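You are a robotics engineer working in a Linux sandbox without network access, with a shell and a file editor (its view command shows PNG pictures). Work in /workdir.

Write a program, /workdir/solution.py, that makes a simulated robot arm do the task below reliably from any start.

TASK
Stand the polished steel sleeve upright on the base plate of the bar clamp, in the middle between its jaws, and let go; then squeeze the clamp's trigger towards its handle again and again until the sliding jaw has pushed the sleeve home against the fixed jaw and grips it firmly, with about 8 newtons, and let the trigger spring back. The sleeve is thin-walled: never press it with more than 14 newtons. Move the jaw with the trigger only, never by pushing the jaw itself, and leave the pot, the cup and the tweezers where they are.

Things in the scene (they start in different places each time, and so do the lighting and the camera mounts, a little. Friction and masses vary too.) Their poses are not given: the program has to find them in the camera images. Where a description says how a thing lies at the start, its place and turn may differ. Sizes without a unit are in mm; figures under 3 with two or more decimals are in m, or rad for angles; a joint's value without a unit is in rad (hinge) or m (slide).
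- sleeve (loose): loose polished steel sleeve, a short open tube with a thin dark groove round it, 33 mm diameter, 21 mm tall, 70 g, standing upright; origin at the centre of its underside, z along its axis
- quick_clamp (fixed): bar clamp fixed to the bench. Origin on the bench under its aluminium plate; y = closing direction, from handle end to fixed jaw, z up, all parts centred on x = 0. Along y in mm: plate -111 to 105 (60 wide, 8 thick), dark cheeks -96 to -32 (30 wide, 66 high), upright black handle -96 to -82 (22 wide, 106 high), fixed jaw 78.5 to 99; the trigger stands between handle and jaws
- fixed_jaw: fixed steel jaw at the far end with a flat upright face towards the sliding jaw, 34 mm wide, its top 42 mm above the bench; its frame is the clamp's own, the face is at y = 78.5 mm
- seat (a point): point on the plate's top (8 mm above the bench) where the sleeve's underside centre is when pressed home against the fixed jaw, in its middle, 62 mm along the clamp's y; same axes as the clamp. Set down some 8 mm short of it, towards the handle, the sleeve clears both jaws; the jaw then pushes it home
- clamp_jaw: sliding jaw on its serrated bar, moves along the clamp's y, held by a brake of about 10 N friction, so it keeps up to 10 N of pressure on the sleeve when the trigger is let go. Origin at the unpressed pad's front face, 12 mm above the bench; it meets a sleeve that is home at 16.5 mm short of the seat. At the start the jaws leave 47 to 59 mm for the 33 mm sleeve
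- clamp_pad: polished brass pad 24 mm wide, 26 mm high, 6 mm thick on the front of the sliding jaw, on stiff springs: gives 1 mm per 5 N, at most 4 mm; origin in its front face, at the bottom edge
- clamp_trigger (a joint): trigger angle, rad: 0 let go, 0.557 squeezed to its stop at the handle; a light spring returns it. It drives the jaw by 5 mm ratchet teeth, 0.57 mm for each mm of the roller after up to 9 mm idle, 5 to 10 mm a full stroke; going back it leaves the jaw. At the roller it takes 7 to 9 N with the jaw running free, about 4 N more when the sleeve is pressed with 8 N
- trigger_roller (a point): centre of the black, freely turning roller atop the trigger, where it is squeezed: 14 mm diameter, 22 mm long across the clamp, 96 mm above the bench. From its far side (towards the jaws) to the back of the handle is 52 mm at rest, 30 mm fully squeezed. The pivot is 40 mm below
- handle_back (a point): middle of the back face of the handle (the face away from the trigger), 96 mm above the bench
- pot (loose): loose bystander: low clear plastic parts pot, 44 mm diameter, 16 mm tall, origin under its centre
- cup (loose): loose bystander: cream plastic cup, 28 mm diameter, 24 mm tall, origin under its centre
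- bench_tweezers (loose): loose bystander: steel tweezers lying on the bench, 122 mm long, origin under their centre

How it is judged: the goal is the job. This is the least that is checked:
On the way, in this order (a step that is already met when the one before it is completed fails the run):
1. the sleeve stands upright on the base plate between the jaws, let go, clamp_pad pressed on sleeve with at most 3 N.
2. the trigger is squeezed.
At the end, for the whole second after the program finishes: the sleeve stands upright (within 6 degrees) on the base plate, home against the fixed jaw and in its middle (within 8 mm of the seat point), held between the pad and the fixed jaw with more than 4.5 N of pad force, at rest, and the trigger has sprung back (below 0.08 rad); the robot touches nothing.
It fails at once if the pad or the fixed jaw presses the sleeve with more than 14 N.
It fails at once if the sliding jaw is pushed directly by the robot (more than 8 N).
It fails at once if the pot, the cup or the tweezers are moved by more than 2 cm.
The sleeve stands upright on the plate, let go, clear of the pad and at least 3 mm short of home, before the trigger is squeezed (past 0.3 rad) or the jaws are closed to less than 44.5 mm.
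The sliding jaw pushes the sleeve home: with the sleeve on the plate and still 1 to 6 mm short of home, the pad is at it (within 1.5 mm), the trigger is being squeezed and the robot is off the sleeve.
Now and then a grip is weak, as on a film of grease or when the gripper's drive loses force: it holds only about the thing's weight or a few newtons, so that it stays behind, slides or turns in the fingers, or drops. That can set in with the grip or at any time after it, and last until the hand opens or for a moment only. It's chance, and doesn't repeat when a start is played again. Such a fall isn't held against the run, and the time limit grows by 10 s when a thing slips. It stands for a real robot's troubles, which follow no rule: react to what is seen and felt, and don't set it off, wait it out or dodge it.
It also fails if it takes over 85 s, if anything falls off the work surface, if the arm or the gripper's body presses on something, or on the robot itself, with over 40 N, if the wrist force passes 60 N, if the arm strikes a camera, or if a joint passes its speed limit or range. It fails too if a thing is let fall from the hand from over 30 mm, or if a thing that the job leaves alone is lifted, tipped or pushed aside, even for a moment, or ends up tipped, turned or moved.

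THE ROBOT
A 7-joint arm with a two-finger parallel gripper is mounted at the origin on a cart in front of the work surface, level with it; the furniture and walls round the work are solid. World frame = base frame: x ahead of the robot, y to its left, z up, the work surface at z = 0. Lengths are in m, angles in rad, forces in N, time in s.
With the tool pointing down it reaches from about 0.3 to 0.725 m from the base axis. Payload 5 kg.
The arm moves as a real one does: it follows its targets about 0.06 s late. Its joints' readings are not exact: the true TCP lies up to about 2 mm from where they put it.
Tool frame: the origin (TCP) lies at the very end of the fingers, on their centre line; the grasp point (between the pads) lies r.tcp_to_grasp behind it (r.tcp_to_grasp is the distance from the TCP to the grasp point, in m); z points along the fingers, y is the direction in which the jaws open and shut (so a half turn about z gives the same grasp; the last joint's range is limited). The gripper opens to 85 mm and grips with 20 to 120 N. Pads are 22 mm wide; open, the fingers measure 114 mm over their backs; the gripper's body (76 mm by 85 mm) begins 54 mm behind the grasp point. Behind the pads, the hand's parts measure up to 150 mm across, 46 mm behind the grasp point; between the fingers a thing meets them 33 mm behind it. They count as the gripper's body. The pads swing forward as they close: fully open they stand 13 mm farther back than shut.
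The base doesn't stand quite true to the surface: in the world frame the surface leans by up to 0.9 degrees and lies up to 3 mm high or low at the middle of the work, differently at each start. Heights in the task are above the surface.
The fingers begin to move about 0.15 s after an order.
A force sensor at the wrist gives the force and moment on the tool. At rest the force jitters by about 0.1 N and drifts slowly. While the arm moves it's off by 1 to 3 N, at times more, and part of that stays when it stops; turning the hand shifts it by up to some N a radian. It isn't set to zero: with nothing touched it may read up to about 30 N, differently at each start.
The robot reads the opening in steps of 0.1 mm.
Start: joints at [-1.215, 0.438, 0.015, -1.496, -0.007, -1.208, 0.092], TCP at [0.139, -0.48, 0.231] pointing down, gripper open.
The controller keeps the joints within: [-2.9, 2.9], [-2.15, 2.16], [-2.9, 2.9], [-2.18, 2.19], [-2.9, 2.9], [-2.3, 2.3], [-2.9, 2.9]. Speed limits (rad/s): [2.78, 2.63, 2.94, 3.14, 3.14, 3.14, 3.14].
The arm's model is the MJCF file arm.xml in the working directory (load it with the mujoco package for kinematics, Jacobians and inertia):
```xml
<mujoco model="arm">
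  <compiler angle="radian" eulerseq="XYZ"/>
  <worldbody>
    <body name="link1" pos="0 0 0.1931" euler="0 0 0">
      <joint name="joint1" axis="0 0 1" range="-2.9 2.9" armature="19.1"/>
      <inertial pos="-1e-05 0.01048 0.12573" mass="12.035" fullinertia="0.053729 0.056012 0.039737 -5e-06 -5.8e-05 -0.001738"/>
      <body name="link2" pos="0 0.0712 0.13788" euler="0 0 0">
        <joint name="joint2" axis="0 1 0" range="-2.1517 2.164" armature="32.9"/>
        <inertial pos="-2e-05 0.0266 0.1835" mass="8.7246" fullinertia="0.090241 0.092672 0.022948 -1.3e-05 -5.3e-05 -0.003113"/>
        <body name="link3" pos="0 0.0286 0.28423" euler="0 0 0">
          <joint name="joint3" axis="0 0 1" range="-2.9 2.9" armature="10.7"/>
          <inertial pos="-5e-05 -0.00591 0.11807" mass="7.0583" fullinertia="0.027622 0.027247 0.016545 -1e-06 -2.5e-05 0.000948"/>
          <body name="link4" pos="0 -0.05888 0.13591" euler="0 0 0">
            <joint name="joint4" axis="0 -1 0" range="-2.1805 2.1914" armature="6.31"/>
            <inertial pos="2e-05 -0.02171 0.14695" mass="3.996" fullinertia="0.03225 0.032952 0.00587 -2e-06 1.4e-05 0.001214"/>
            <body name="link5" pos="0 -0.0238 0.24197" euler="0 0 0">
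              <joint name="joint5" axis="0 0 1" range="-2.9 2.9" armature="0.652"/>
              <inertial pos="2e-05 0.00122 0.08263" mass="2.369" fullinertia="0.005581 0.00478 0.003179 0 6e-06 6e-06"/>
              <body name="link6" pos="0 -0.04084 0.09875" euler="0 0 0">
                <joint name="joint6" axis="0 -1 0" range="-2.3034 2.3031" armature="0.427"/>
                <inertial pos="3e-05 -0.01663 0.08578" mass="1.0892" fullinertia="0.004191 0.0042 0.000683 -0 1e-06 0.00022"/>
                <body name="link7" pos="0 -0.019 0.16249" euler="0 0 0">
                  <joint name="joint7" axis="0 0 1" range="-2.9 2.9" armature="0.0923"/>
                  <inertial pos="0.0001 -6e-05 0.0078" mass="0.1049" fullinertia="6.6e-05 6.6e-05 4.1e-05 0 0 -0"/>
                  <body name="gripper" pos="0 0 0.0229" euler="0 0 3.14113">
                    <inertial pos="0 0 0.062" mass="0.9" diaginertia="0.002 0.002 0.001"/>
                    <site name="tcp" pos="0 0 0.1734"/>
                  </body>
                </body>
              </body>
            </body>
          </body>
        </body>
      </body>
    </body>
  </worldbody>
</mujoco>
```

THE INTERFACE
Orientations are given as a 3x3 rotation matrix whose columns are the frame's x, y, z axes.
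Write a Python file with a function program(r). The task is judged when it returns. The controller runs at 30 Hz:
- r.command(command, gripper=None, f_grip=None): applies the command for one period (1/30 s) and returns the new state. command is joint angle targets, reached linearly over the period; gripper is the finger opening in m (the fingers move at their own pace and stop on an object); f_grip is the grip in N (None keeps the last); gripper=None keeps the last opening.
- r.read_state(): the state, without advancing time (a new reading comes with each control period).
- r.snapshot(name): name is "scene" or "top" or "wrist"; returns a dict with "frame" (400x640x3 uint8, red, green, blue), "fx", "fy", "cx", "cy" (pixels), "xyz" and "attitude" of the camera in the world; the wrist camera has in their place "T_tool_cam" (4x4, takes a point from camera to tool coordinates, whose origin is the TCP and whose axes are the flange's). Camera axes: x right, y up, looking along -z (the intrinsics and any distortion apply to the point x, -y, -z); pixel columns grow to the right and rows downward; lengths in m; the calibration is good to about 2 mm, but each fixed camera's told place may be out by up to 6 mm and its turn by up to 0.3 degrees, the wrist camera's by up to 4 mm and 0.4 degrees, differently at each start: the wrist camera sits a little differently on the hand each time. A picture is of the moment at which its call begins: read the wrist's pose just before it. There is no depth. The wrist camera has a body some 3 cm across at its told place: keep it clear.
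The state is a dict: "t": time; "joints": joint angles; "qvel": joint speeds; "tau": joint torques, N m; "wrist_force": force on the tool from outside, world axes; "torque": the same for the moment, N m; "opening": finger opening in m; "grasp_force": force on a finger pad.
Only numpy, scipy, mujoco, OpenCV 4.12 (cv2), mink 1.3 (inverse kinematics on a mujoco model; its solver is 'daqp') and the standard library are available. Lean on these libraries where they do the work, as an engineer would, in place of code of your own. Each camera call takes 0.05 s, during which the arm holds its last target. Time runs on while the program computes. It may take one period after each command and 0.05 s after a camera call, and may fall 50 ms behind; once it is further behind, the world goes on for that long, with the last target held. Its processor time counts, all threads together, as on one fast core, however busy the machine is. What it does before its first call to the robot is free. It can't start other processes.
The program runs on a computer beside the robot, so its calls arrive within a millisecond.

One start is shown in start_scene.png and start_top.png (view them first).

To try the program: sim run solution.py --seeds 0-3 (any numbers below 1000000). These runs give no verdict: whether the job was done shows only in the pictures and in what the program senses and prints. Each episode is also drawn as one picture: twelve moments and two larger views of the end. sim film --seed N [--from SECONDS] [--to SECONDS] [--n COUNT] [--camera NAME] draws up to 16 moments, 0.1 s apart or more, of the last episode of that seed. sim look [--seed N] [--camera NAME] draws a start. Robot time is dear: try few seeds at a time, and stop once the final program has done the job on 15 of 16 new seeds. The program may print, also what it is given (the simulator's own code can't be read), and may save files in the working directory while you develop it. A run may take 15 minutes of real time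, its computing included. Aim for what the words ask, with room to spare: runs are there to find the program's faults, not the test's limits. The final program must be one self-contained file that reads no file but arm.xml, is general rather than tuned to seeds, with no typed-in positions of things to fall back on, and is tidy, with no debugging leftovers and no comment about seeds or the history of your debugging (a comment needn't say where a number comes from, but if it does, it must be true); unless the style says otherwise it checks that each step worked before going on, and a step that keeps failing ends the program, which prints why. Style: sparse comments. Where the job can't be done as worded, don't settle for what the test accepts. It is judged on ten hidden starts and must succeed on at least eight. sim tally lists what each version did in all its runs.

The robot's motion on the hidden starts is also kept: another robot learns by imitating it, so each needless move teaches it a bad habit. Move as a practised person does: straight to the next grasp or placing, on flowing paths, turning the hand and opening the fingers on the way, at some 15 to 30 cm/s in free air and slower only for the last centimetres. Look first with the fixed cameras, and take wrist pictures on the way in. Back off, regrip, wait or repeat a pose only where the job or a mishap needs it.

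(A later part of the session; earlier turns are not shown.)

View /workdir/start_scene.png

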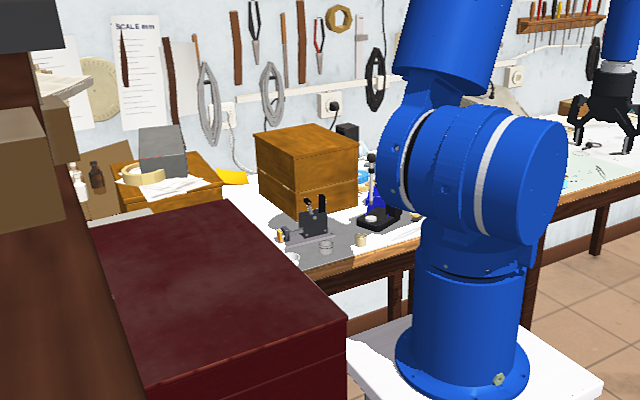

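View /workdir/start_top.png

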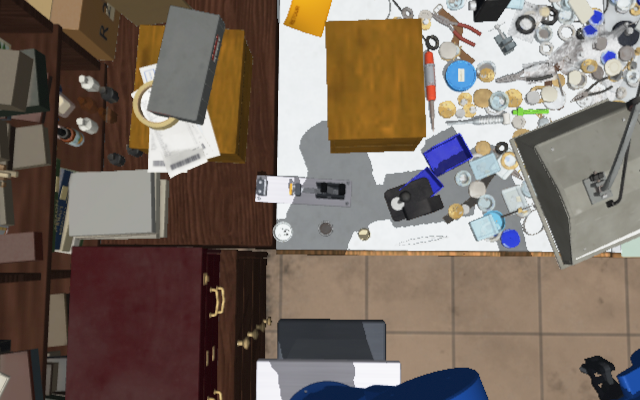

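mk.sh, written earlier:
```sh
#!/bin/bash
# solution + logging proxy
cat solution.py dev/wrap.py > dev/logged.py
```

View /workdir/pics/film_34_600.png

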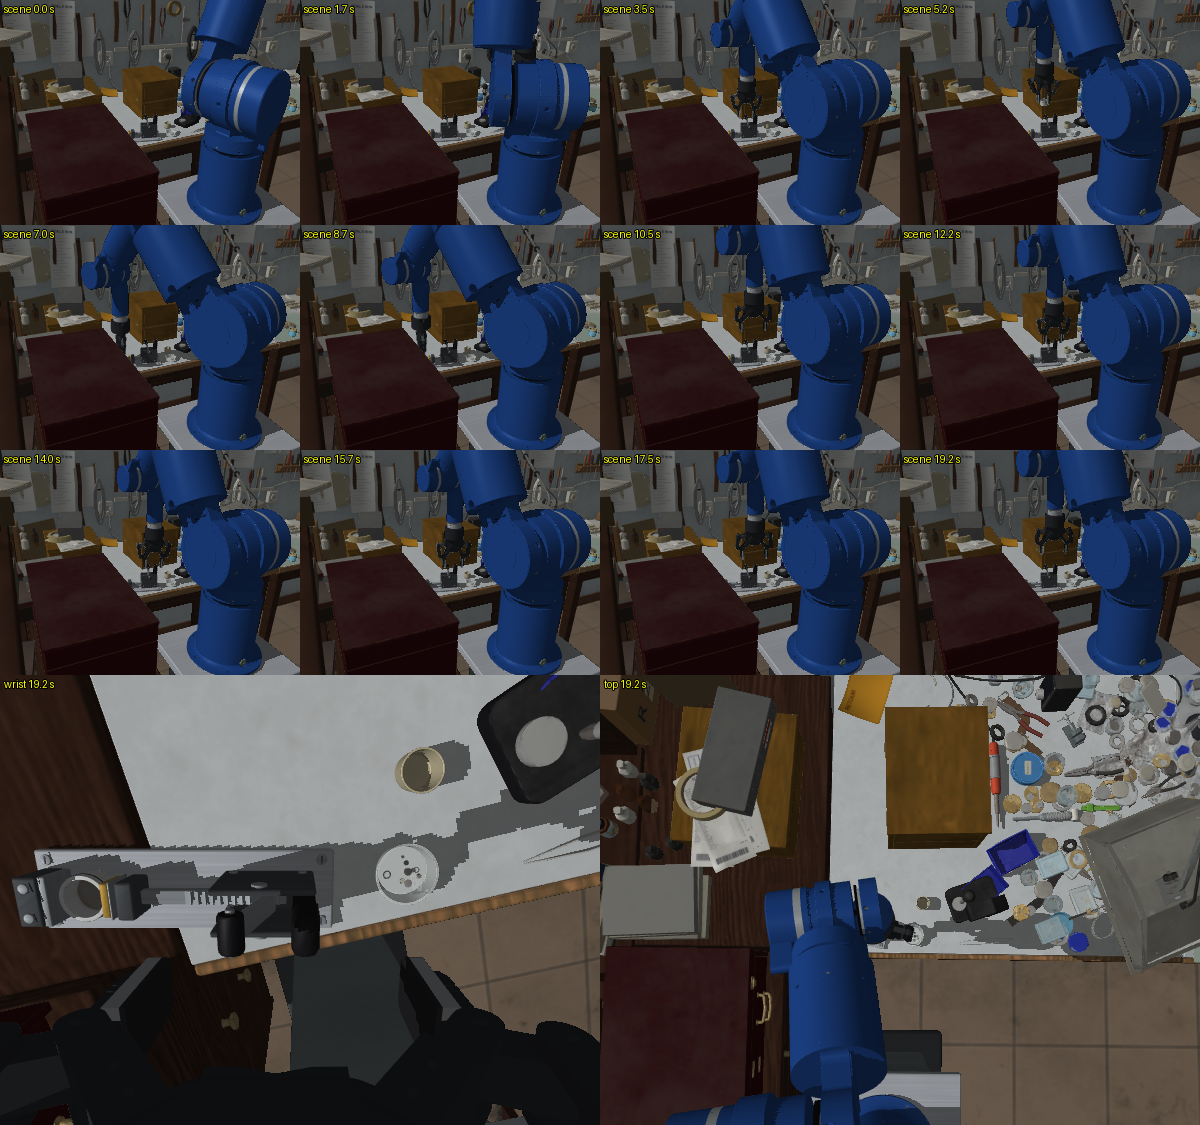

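```bash
cd /workdir && sim run solution.py --seeds 604-609
```

```text
seed 604: ran (18.22 s, 0.16 s of it while the program computed)
  peaks (forces smoothed over 0.04 s; joint_speed as a share of its limit): {'wrist_N': 12.39, 'joint_speed': 0.65}
  printed:
    Done: the clamp grips the sleeve with about 7.7 N.
seed 605: ran (15.43 s, 0.17 s of it while the program computed)
  peaks (forces smoothed over 0.04 s; joint_speed as a share of its limit): {'wrist_N': 12.52, 'joint_speed': 0.66}
  printed:
    Done: the clamp grips the sleeve with about 7.9 N.
seed 606: ran (19.0 s, 0.17 s of it while the program computed)
  peaks (forces smoothed over 0.04 s; joint_speed as a share of its limit): {'wrist_N': 17.74, 'joint_speed': 0.67}
  printed:
    Done: the clamp grips the sleeve with about 7.7 N.
seed 607: ran (23.85 s, 0.18 s of it while the program computed)
  peaks (forces smoothed over 0.04 s; joint_speed as a share of its limit): {'wrist_N': 12.41, 'joint_speed': 0.66}
  printed:
    Done: the clamp grips the sleeve with about 7.8 N.
seed 608: ran (15.76 s, 0.16 s of it while the program computed)
  peaks (forces smoothed over 0.04 s; joint_speed as a share of its limit): {'wrist_N': 12.5, 'joint_speed': 0.65}
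  printed:
    Done: the clamp grips the sleeve with about 7.9 N.
seed 609: ran (17.14 s, 0.14 s of it while the program computed)
  peaks (forces smoothed over 0.04 s; joint_speed as a share of its limit): {'wrist_N': 12.5, 'joint_speed': 0.66}
  printed:
    Done: the clamp grips the sleeve with about 7.9 N.
seed 604 drawn, picture: /workdir/pics/film_40_604.png
seed 605 drawn, picture: /workdir/pics/film_40_605.png
seed 606 drawn, picture: /workdir/pics/film_40_606.png
seed 607 drawn, picture: /workdir/pics/film_40_607.png
seed 608 drawn, picture: /workdir/pics/film_40_608.png
seed 609 drawn, picture: /workdir/pics/film_40_609.png
6 run
```

View /workdir/pics/film_40_606.png

View /workdir/pics/film_40_607.png

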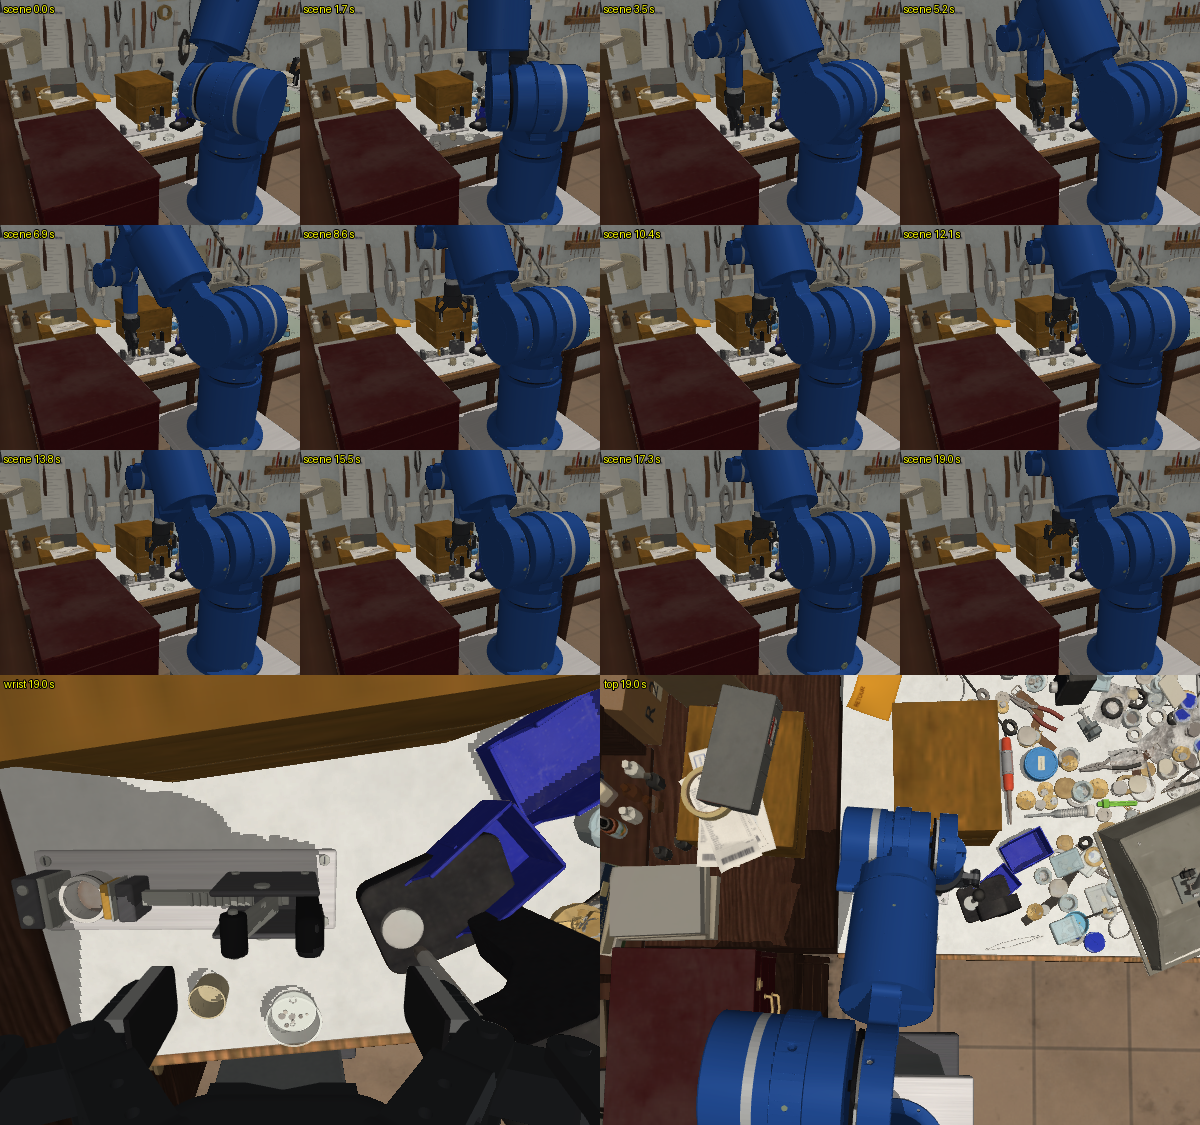

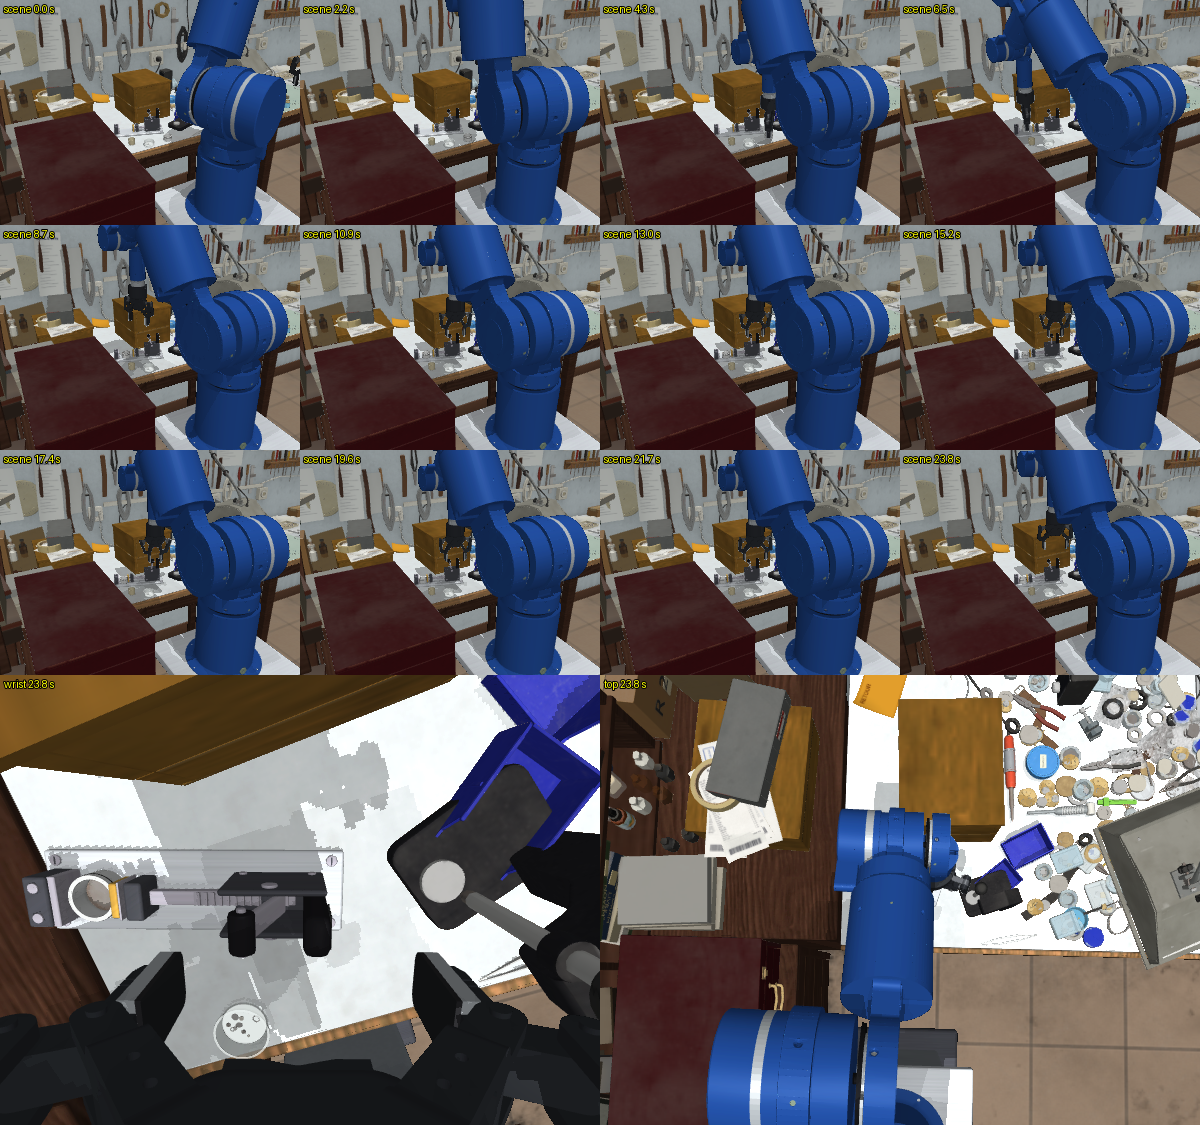

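```bash
cd /workdir && cat dev/mk.sh && sh dev/mk.sh && sim run dev/logged.py --seeds 606,607; ls -t data | head -3; cat dev/plot.py
```

```text
#!/bin/bash
# solution + logging proxy
cat solution.py dev/wrap.py > dev/logged.py
seed 606: ran (17.72 s, 0.14 s of it while the program computed)
  peaks (forces smoothed over 0.04 s; joint_speed as a share of its limit): {'wrist_N': 17.92, 'joint_speed': 0.67}
  printed:
       refit_clamp (True, array([542.6,   3.6,   0.9]), 21.0)
       refit_clamp (True, array([541.4,   3.7,   1.1]), 20.8)
       well_placed (np.True_, array([-0.4,  1.1,  0. ]))
       refit_clamp (True, array([537.3,   2.6,   0.7]), 20.6)
       squeeze [73.1  6.4 24.9  0. ]
       squeeze [73.1 16.7 24.9  0. ]
       squeeze [73.1 26.9 24.9  8. ]
       refit_clamp (True, array([537.3,   2.8,   0.4]), 45.3)
       end None
    Done: the clamp grips the sleeve with about 8.0 N.
    log 86725795 max grip 8.3
seed 607: ran (23.86 s, 0.14 s of it while the program computed)
  peaks (forces smoothed over 0.04 s; joint_speed as a share of its limit): {'wrist_N': 12.41, 'joint_speed': 0.66}
  printed:
       refit_clamp (True, array([543.4,  18.9,   2.3]), 18.8)
       refit_clamp (True, array([542.7,  17.9,  -0.8]), 19.3)
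       well_placed (np.True_, array([-0.4,  0.3,  0. ]))
       refit_clamp (True, array([546.5,  16.5,  -0.2]), 19.2)
       squeeze [75.2  7.6 26.3  0. ]
       squeeze [75.2 13.  26.3  0. ]
       squeeze [75.2 18.3 26.3  0. ]
       squeeze [75.2 23.7 26.3  0. ]
       squeeze [75.2 29.  26.3  3.3]
       squeeze [75.2 30.7 26.3  7.7]
       refit_clamp (True, array([546.5,  16.7,  -0.4]), 45.4)
       end [-0.9 62.3  8. ]
    Done: the clamp grips the sleeve with about 7.7 N.
    log 87374813 max grip 10.4
seed 606 drawn, picture: /workdir/pics/film_42_606.png
seed 607 drawn, picture: /workdir/pics/film_42_607.png
2 run
run_87374813.pkl
run_86725795.pkl
run_87653610.pkl
import sys,pickle; sys.path.insert(0,".")
from solution import *
def load(k): return pickle.load(open(f"data/run_{k}.pkl","rb"))
class R0:
    def read_state(s): return {"joints":np.zeros(7)}
ARM=Arm(R0(),MODEL)
def plot(series,w=1800,h=330):
    out=[]
    for name,x,ys in series:
        im=np.full((h,w,3),255,np.uint8); lo=min(np.nanmin(y) for y in ys); hi=max(np.nanmax(y) for y in ys)+1e-9
        X=lambda v:50+(v-x.min())/np.ptp(x)*(w-60); Y=lambda v:h-20-(v-lo)/(hi-lo)*(h-40)
        for v in np.linspace(lo,hi,7): cv2.line(im,(50,int(Y(v))),(w,int(Y(v))),(225,)*3); cv2.putText(im,f"{v:.3g}",(0,int(Y(v))),0,.4,(0,0,0))
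        for v in np.linspace(x.min(),x.max(),13): cv2.line(im,(int(X(v)),0),(int(X(v)),h),(225,)*3); cv2.putText(im,f"{v:.3g}",(int(X(v))-15,h-4),0,.4,(0,0,0))
        for y,c in zip(ys,[(255,0,0),(0,140,0),(0,0,255),(0,0,0),(200,0,200)]): cv2.polylines(im,[np.c_[X(x),Y(np.nan_to_num(y,nan=lo))].astype(np.int32)],False,c,1,cv2.LINE_AA)
        cv2.putText(im,name,(60,14),0,.5,(0,0,0)); out.append(im)
    return np.vstack(out)
def arrays(log):
    g=lambda k:np.array([l[0][k] for l in log])
    return g("t"),np.array([ARM.forward(q)[0] for q in g("joints")]),np.array([ARM.forward(l[1])[0] for l in log]),g("wrist_force"),g("opening"),np.array([np.nan if l[2] is None else l[2] for l in log]),g("grasp_force")
if __name__=="__main__":
    log,shots=load(sys.argv[1]); t,p,pc,F,o,oc,gf=arrays(log); F=F-F[0]
    a,b=(float(sys.argv[2]),float(sys.argv[3])) if len(sys.argv)>3 else (0,99)
    m=(t>a)&(t<b); sp=np.r_[0,np.linalg.norm(np.diff(p,axis=0),axis=1)/np.diff(t)]
    cv2.imwrite("dev/a.png",plot([("force xyz",t[m],list(F[m].T)),("opening mm, cmd, grasp force",t[m],[o[m]*1000,oc[m]*1000,gf[m]]),("speed, z",t[m],[sp[m],p[m,2]]),("cmd-actual mm",t[m],list(1000*(pc-p)[m].T))]))
    im=[w["frame"][...,::-1] for n,_,w in shots if n=="wrist"]
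    while len(im)%3: im.append(im[0]*0)
    cv2.imwrite("dev/b.png",np.vstack([np.hstack(im[i:i+3]) for i in range(0,len(im),3)]))
```

```bash
cd /workdir && python dev/plot.py 86725795
```

View /workdir/dev/a.png

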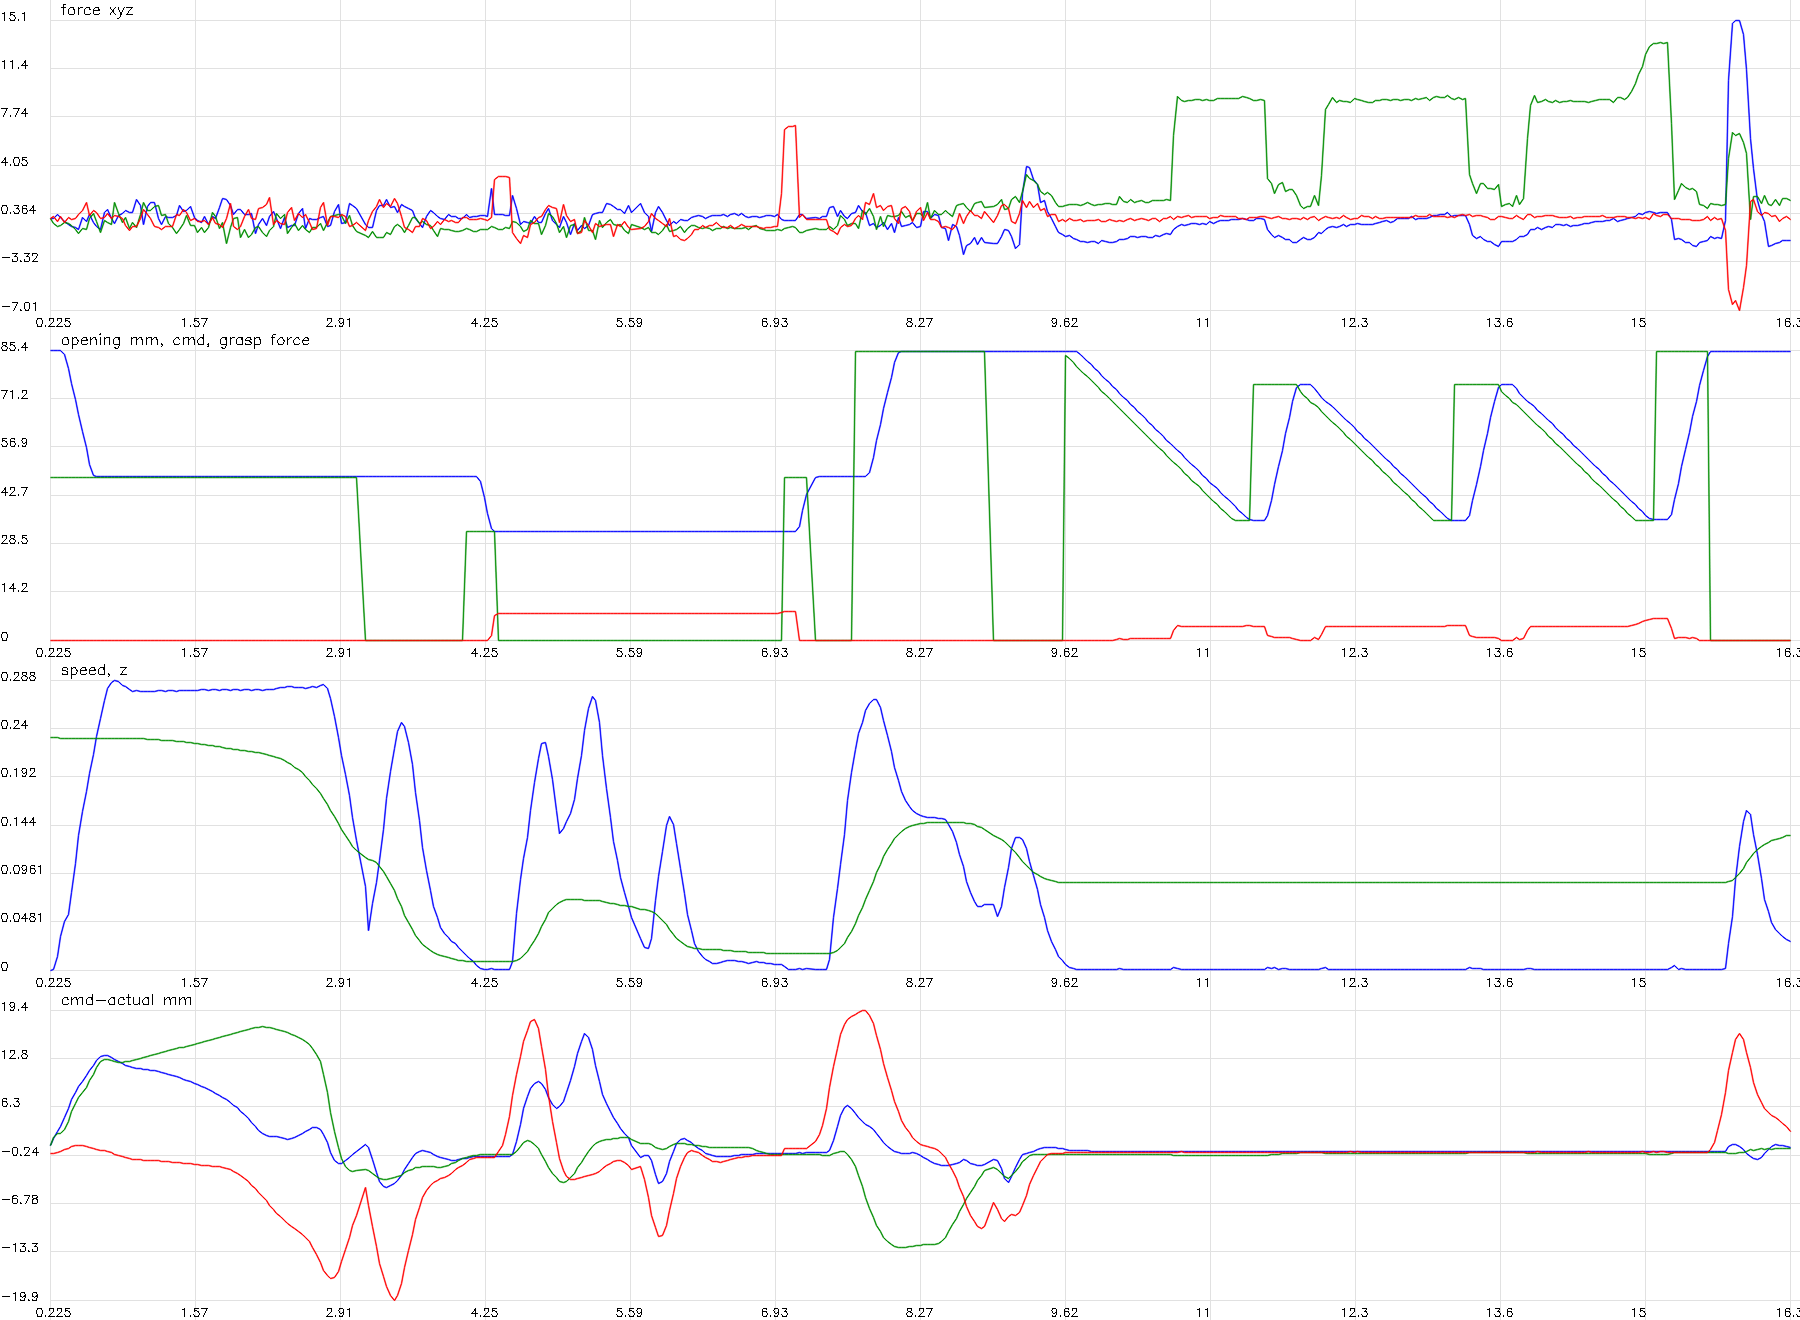

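```bash
cd /workdir && cat > dev/c606.py <<'E'
import sys; sys.path.insert(0,"dev"); sys.path.insert(0,".")
from plot import *
np.set_printoptions(precision=3,suppress=True,linewidth=200)
log,shots=load("86725795"); t,p,pc,F,o,oc,gf=arrays(log); M=np.array([l[0]["torque"] for l in log])
i0=np.argmin(abs(t-9.7))
print(ARM.forward(log[i0][0]["joints"]))
for i in range(len(t)):
    if 8.9<t[i]<9.7 or t[i]>15.55:
        f=F[i]-F[i0]; m=M[i]-M[i0]
        print(round(t[i],2),p[i]*1000,round(o[i]*1000,1),f,m,np.cross(f,m)/(f@f+1e-9))
for n,_,w in shots:
    if n=="top": cv2.imwrite("dev/t.png",cv2.resize(w["frame"][...,::-1],None,fx=2.5,fy=2.5)); print(w["xyz"])
E
python dev/c606.py; ls data | head -30; ls dev
```

View /workdir/dev/b.png

View /workdir/dev/t.png

```text
(array([ 0.529, -0.079,  0.087]), array([[ 0.995, -0.1  , -0.001],
       [-0.1  , -0.995,  0.   ],
       [-0.001, -0.   , -1.   ]]))
8.96 [533.917 -74.484 133.94 ] 85.0 [-0.406 -0.118 -0.168] [-0.02   0.034  0.008] [ 0.023  0.033 -0.078]
8.99 [533.739 -74.455 132.16 ] 85.0 [-0.4    0.016  0.316] [-0.014  0.047 -0.   ] [-0.058 -0.017 -0.072]
9.02 [534.208 -74.47  130.115] 85.0 [0.176 0.402 1.12 ] [-0.003  0.006 -0.011] [-0.008 -0.001  0.002]
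9.06 [534.685 -74.689 127.45 ] 85.0 [ 0.718 -0.38   1.168] [ 0.012 -0.011 -0.009] [ 0.008  0.01  -0.002]
9.09 [534.406 -75.155 124.103] 85.0 [ 0.638 -0.328  0.896] [ 0.001 -0.031 -0.017] [ 0.025  0.009 -0.015]
9.12 [533.166 -75.86  120.325] 85.0 [ 0.173  0.359 -0.088] [0.005 0.001 0.001] [ 0.003 -0.004 -0.01 ]
9.16 [531.554 -76.717 116.349] 85.0 [-0.749  0.585 -0.245] [-0.013  0.03   0.001] [ 0.008  0.004 -0.015]
9.19 [530.255 -77.573 112.229] 85.0 [-0.473  0.197  0.54 ] [-0.022  0.031 -0.003] [-0.031 -0.024 -0.019]
9.22 [529.464 -78.304 108.051] 85.0 [3.419 1.003 1.502] [ 0.107 -0.446  0.252] [ 0.062 -0.047 -0.109]
9.26 [529.228 -78.867 104.063] 85.0 [5.503 2.266 0.969] [ 0.163 -0.627  0.348] [ 0.038 -0.048 -0.105]
9.29 [529.057 -79.216 100.466] 85.0 [5.45 2.01 1.42] [ 0.179 -0.668  0.364] [ 0.047 -0.048 -0.112]
9.32 [528.849 -79.406  97.34 ] 85.0 [4.526 1.817 0.96 ] [ 0.127 -0.546  0.319] [ 0.045 -0.054 -0.109]
9.36 [528.644 -79.47   94.697] 85.0 [4.081 1.555 1.237] [ 0.094 -0.426  0.241] [ 0.044 -0.042 -0.091]
9.39 [528.458 -79.463  92.516] 85.0 [2.727 0.989 0.716] [ 0.061 -0.33   0.188] [ 0.047 -0.052 -0.107]
9.43 [528.332 -79.432  90.792] 85.0 [2.89  0.752 0.891] [ 0.064 -0.27   0.148] [ 0.036 -0.038 -0.085]
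9.46 [528.264 -79.419  89.485] 85.0 [2.072 0.893 0.271] [ 0.044 -0.203  0.136] [ 0.034 -0.052 -0.089]
9.49 [528.257 -79.413  88.537] 85.0 [1.554 0.674 0.412] [ 0.029 -0.157  0.092] [ 0.042 -0.043 -0.087]
9.52 [528.299 -79.41   87.874] 85.0 [0.927 0.171 0.416] [ 0.014 -0.096  0.065] [ 0.048 -0.051 -0.086]
9.56 [528.389 -79.409  87.423] 85.0 [ 0.464 -0.171 -0.07 ] [-0.004 -0.053  0.037] [-0.04  -0.068 -0.1  ]
9.59 [528.494 -79.415  87.132] 85.0 [ 0.331 -0.119  0.043] [ 0.008 -0.022  0.014] [-0.006 -0.036 -0.05 ]
9.62 [528.593 -79.418  86.978] 85.0 [ 0.137 -0.066 -0.108] [ 0.006 -0.006 -0.002] [-0.015 -0.013 -0.011]
9.66 [528.68  -79.428  86.945] 85.0 [ 0.209 -0.012  0.125] [ 0.004 -0.012  0.005] [ 0.023 -0.008 -0.04 ]
9.69 [528.723 -79.428  86.941] 85.0 [0. 0. 0.] [0. 0. 0.] [0. 0. 0.]
15.56 [528.813 -79.746  86.938] 83.6 [-0.135 -0.274  0.237] [-0.011 -0.001  0.001] [-0.002 -0.016 -0.02 ]
15.59 [528.819 -79.729  86.938] 84.9 [ 0.13   0.111 -0.01 ] [ 0.021 -0.015  0.013] [ 0.045 -0.066 -0.149]
15.62 [528.82  -79.741  86.941] 85.0 [ 0.011 -0.011  0.207] [-0.002 -0.018  0.014] [ 0.084 -0.015 -0.005]
15.66 [528.824 -79.739  86.944] 85.0 [0.062 0.009 0.062] [-0.001 -0.022  0.015] [ 0.19  -0.129 -0.173]
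15.69 [528.817 -79.739  86.94 ] 85.0 [ 0.019 -0.028  0.111] [-0.006 -0.026  0.025] [ 0.162 -0.088 -0.051]
15.72 [528.791 -79.732  86.968] 85.0 [ 1.376  0.043 -0.807] [ 0.009 -0.135  0.048] [-0.042 -0.029 -0.073]
15.76 [528.148 -79.592  87.542] 85.0 [12.063  3.516 -5.323] [ 0.646 -1.336  0.762] [-0.024 -0.068 -0.099]
15.79 [527.879 -79.549  89.289] 85.0 [16.38   5.512 -6.427] [ 0.96  -1.824  1.024] [-0.018 -0.067 -0.103]
15.82 [527.97  -79.603  92.279] 85.0 [16.663  5.272 -6.127] [ 0.92  -1.845  1.013] [-0.017 -0.066 -0.104]
15.86 [528.221 -79.674  96.367] 85.0 [16.619  5.463 -6.857] [ 1.005 -1.985  1.058] [-0.022 -0.069 -0.109]
15.89 [528.645 -79.78  101.268] 85.0 [15.531  4.755 -5.147] [ 0.913 -1.859  0.944] [-0.017 -0.067 -0.114]
15.92 [529.165 -79.898 106.515] 85.0 [12.876  3.907 -3.445] [ 0.788 -1.635  0.816] [-0.013 -0.069 -0.125]
15.96 [529.499 -80.128 111.633] 85.0 [ 7.592 -1.111  1.443] [-0.106 -0.957  0.524] [ 0.013 -0.068 -0.121]
15.99 [529.844 -80.038 116.134] 85.0 [5.306 0.617 1.536] [ 0.072 -0.71   0.373] [ 0.043 -0.061 -0.123]
16.02 [529.986 -80.199 119.943] 85.0 [2.877 0.655 0.63 ] [ 0.045 -0.333  0.109] [ 0.031 -0.031 -0.108]
16.06 [529.624 -80.245 122.948] 85.0 [1.818 0.06  0.321] [ 0.013 -0.28   0.142] [ 0.029 -0.074 -0.149]
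16.09 [529.171 -80.197 125.249] 85.0 [1.276 0.71  0.599] [ 0.061 -0.149  0.052] [ 0.051 -0.012 -0.093]
16.12 [528.575 -80.211 127.076] 85.0 [-0.64   0.032  0.51 ] [-0.012  0.018 -0.005] [-0.014 -0.014 -0.017]
16.16 [528.123 -80.195 128.599] 85.0 [-0.52  -0.102  0.275] [-0.01   0.025 -0.015] [-0.015 -0.029 -0.04 ]
16.19 [527.958 -80.201 129.92 ] 85.0 [-0.37   0.373  0.316] [-0.004  0.015 -0.006] [-0.018 -0.009 -0.011]
16.23 [527.982 -80.218 131.112] 85.0 [-0.332 -0.054 -0.124] [-0.011  0.01  -0.011] [ 0.015 -0.017 -0.031]
16.26 [528.095 -80.236 132.213] 85.0 [-0.179  0.449  0.155] [-0.013  0.011 -0.   ] [-0.007 -0.008  0.015]
16.29 [528.231 -80.261 133.229] 85.0 [-0.189  0.486  0.302] [-0.024  0.001 -0.003] [-0.006 -0.022  0.031]
16.32 [528.372 -80.278 134.159] 85.0 [-0.128  0.289  0.05 ] [-0.015  0.015 -0.015] [-0.05  -0.026  0.022]
[ 0.367 -0.041  1.396]
hover0.pkl
run_81013721.pkl
run_83741448.pkl
run_84269833.pkl
run_84765181.pkl
run_84896619.pkl
run_84921868.pkl
run_84964679.pkl
run_85053388.pkl
run_85175062.pkl
run_85221533.pkl
run_85629556.pkl
run_85673890.pkl
run_85964078.pkl
run_86722175.pkl
run_86725795.pkl
run_86830443.pkl
run_86861614.pkl
run_86970515.pkl
run_87257380.pkl
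run_87374813.pkl
run_87653610.pkl
run_87839126.pkl
run_89682131.pkl
run_90823963.pkl
start_85629556.pkl
start_85673890.pkl
tops.pkl
a.png
b.png
base.py
c.png
c606.py
calib.py
d.png
dist.py
drop.py
dry.py
ed.py
grab.py
hover.py
logged.py
m.py
mk.sh
o.txt
ov.py
plot.py
probe.py
probe_body.py
refit.py
reg.py
routes.py
t.png
t.py
t2.py
topall.py
vis.py
wr.py
wrap.py
```

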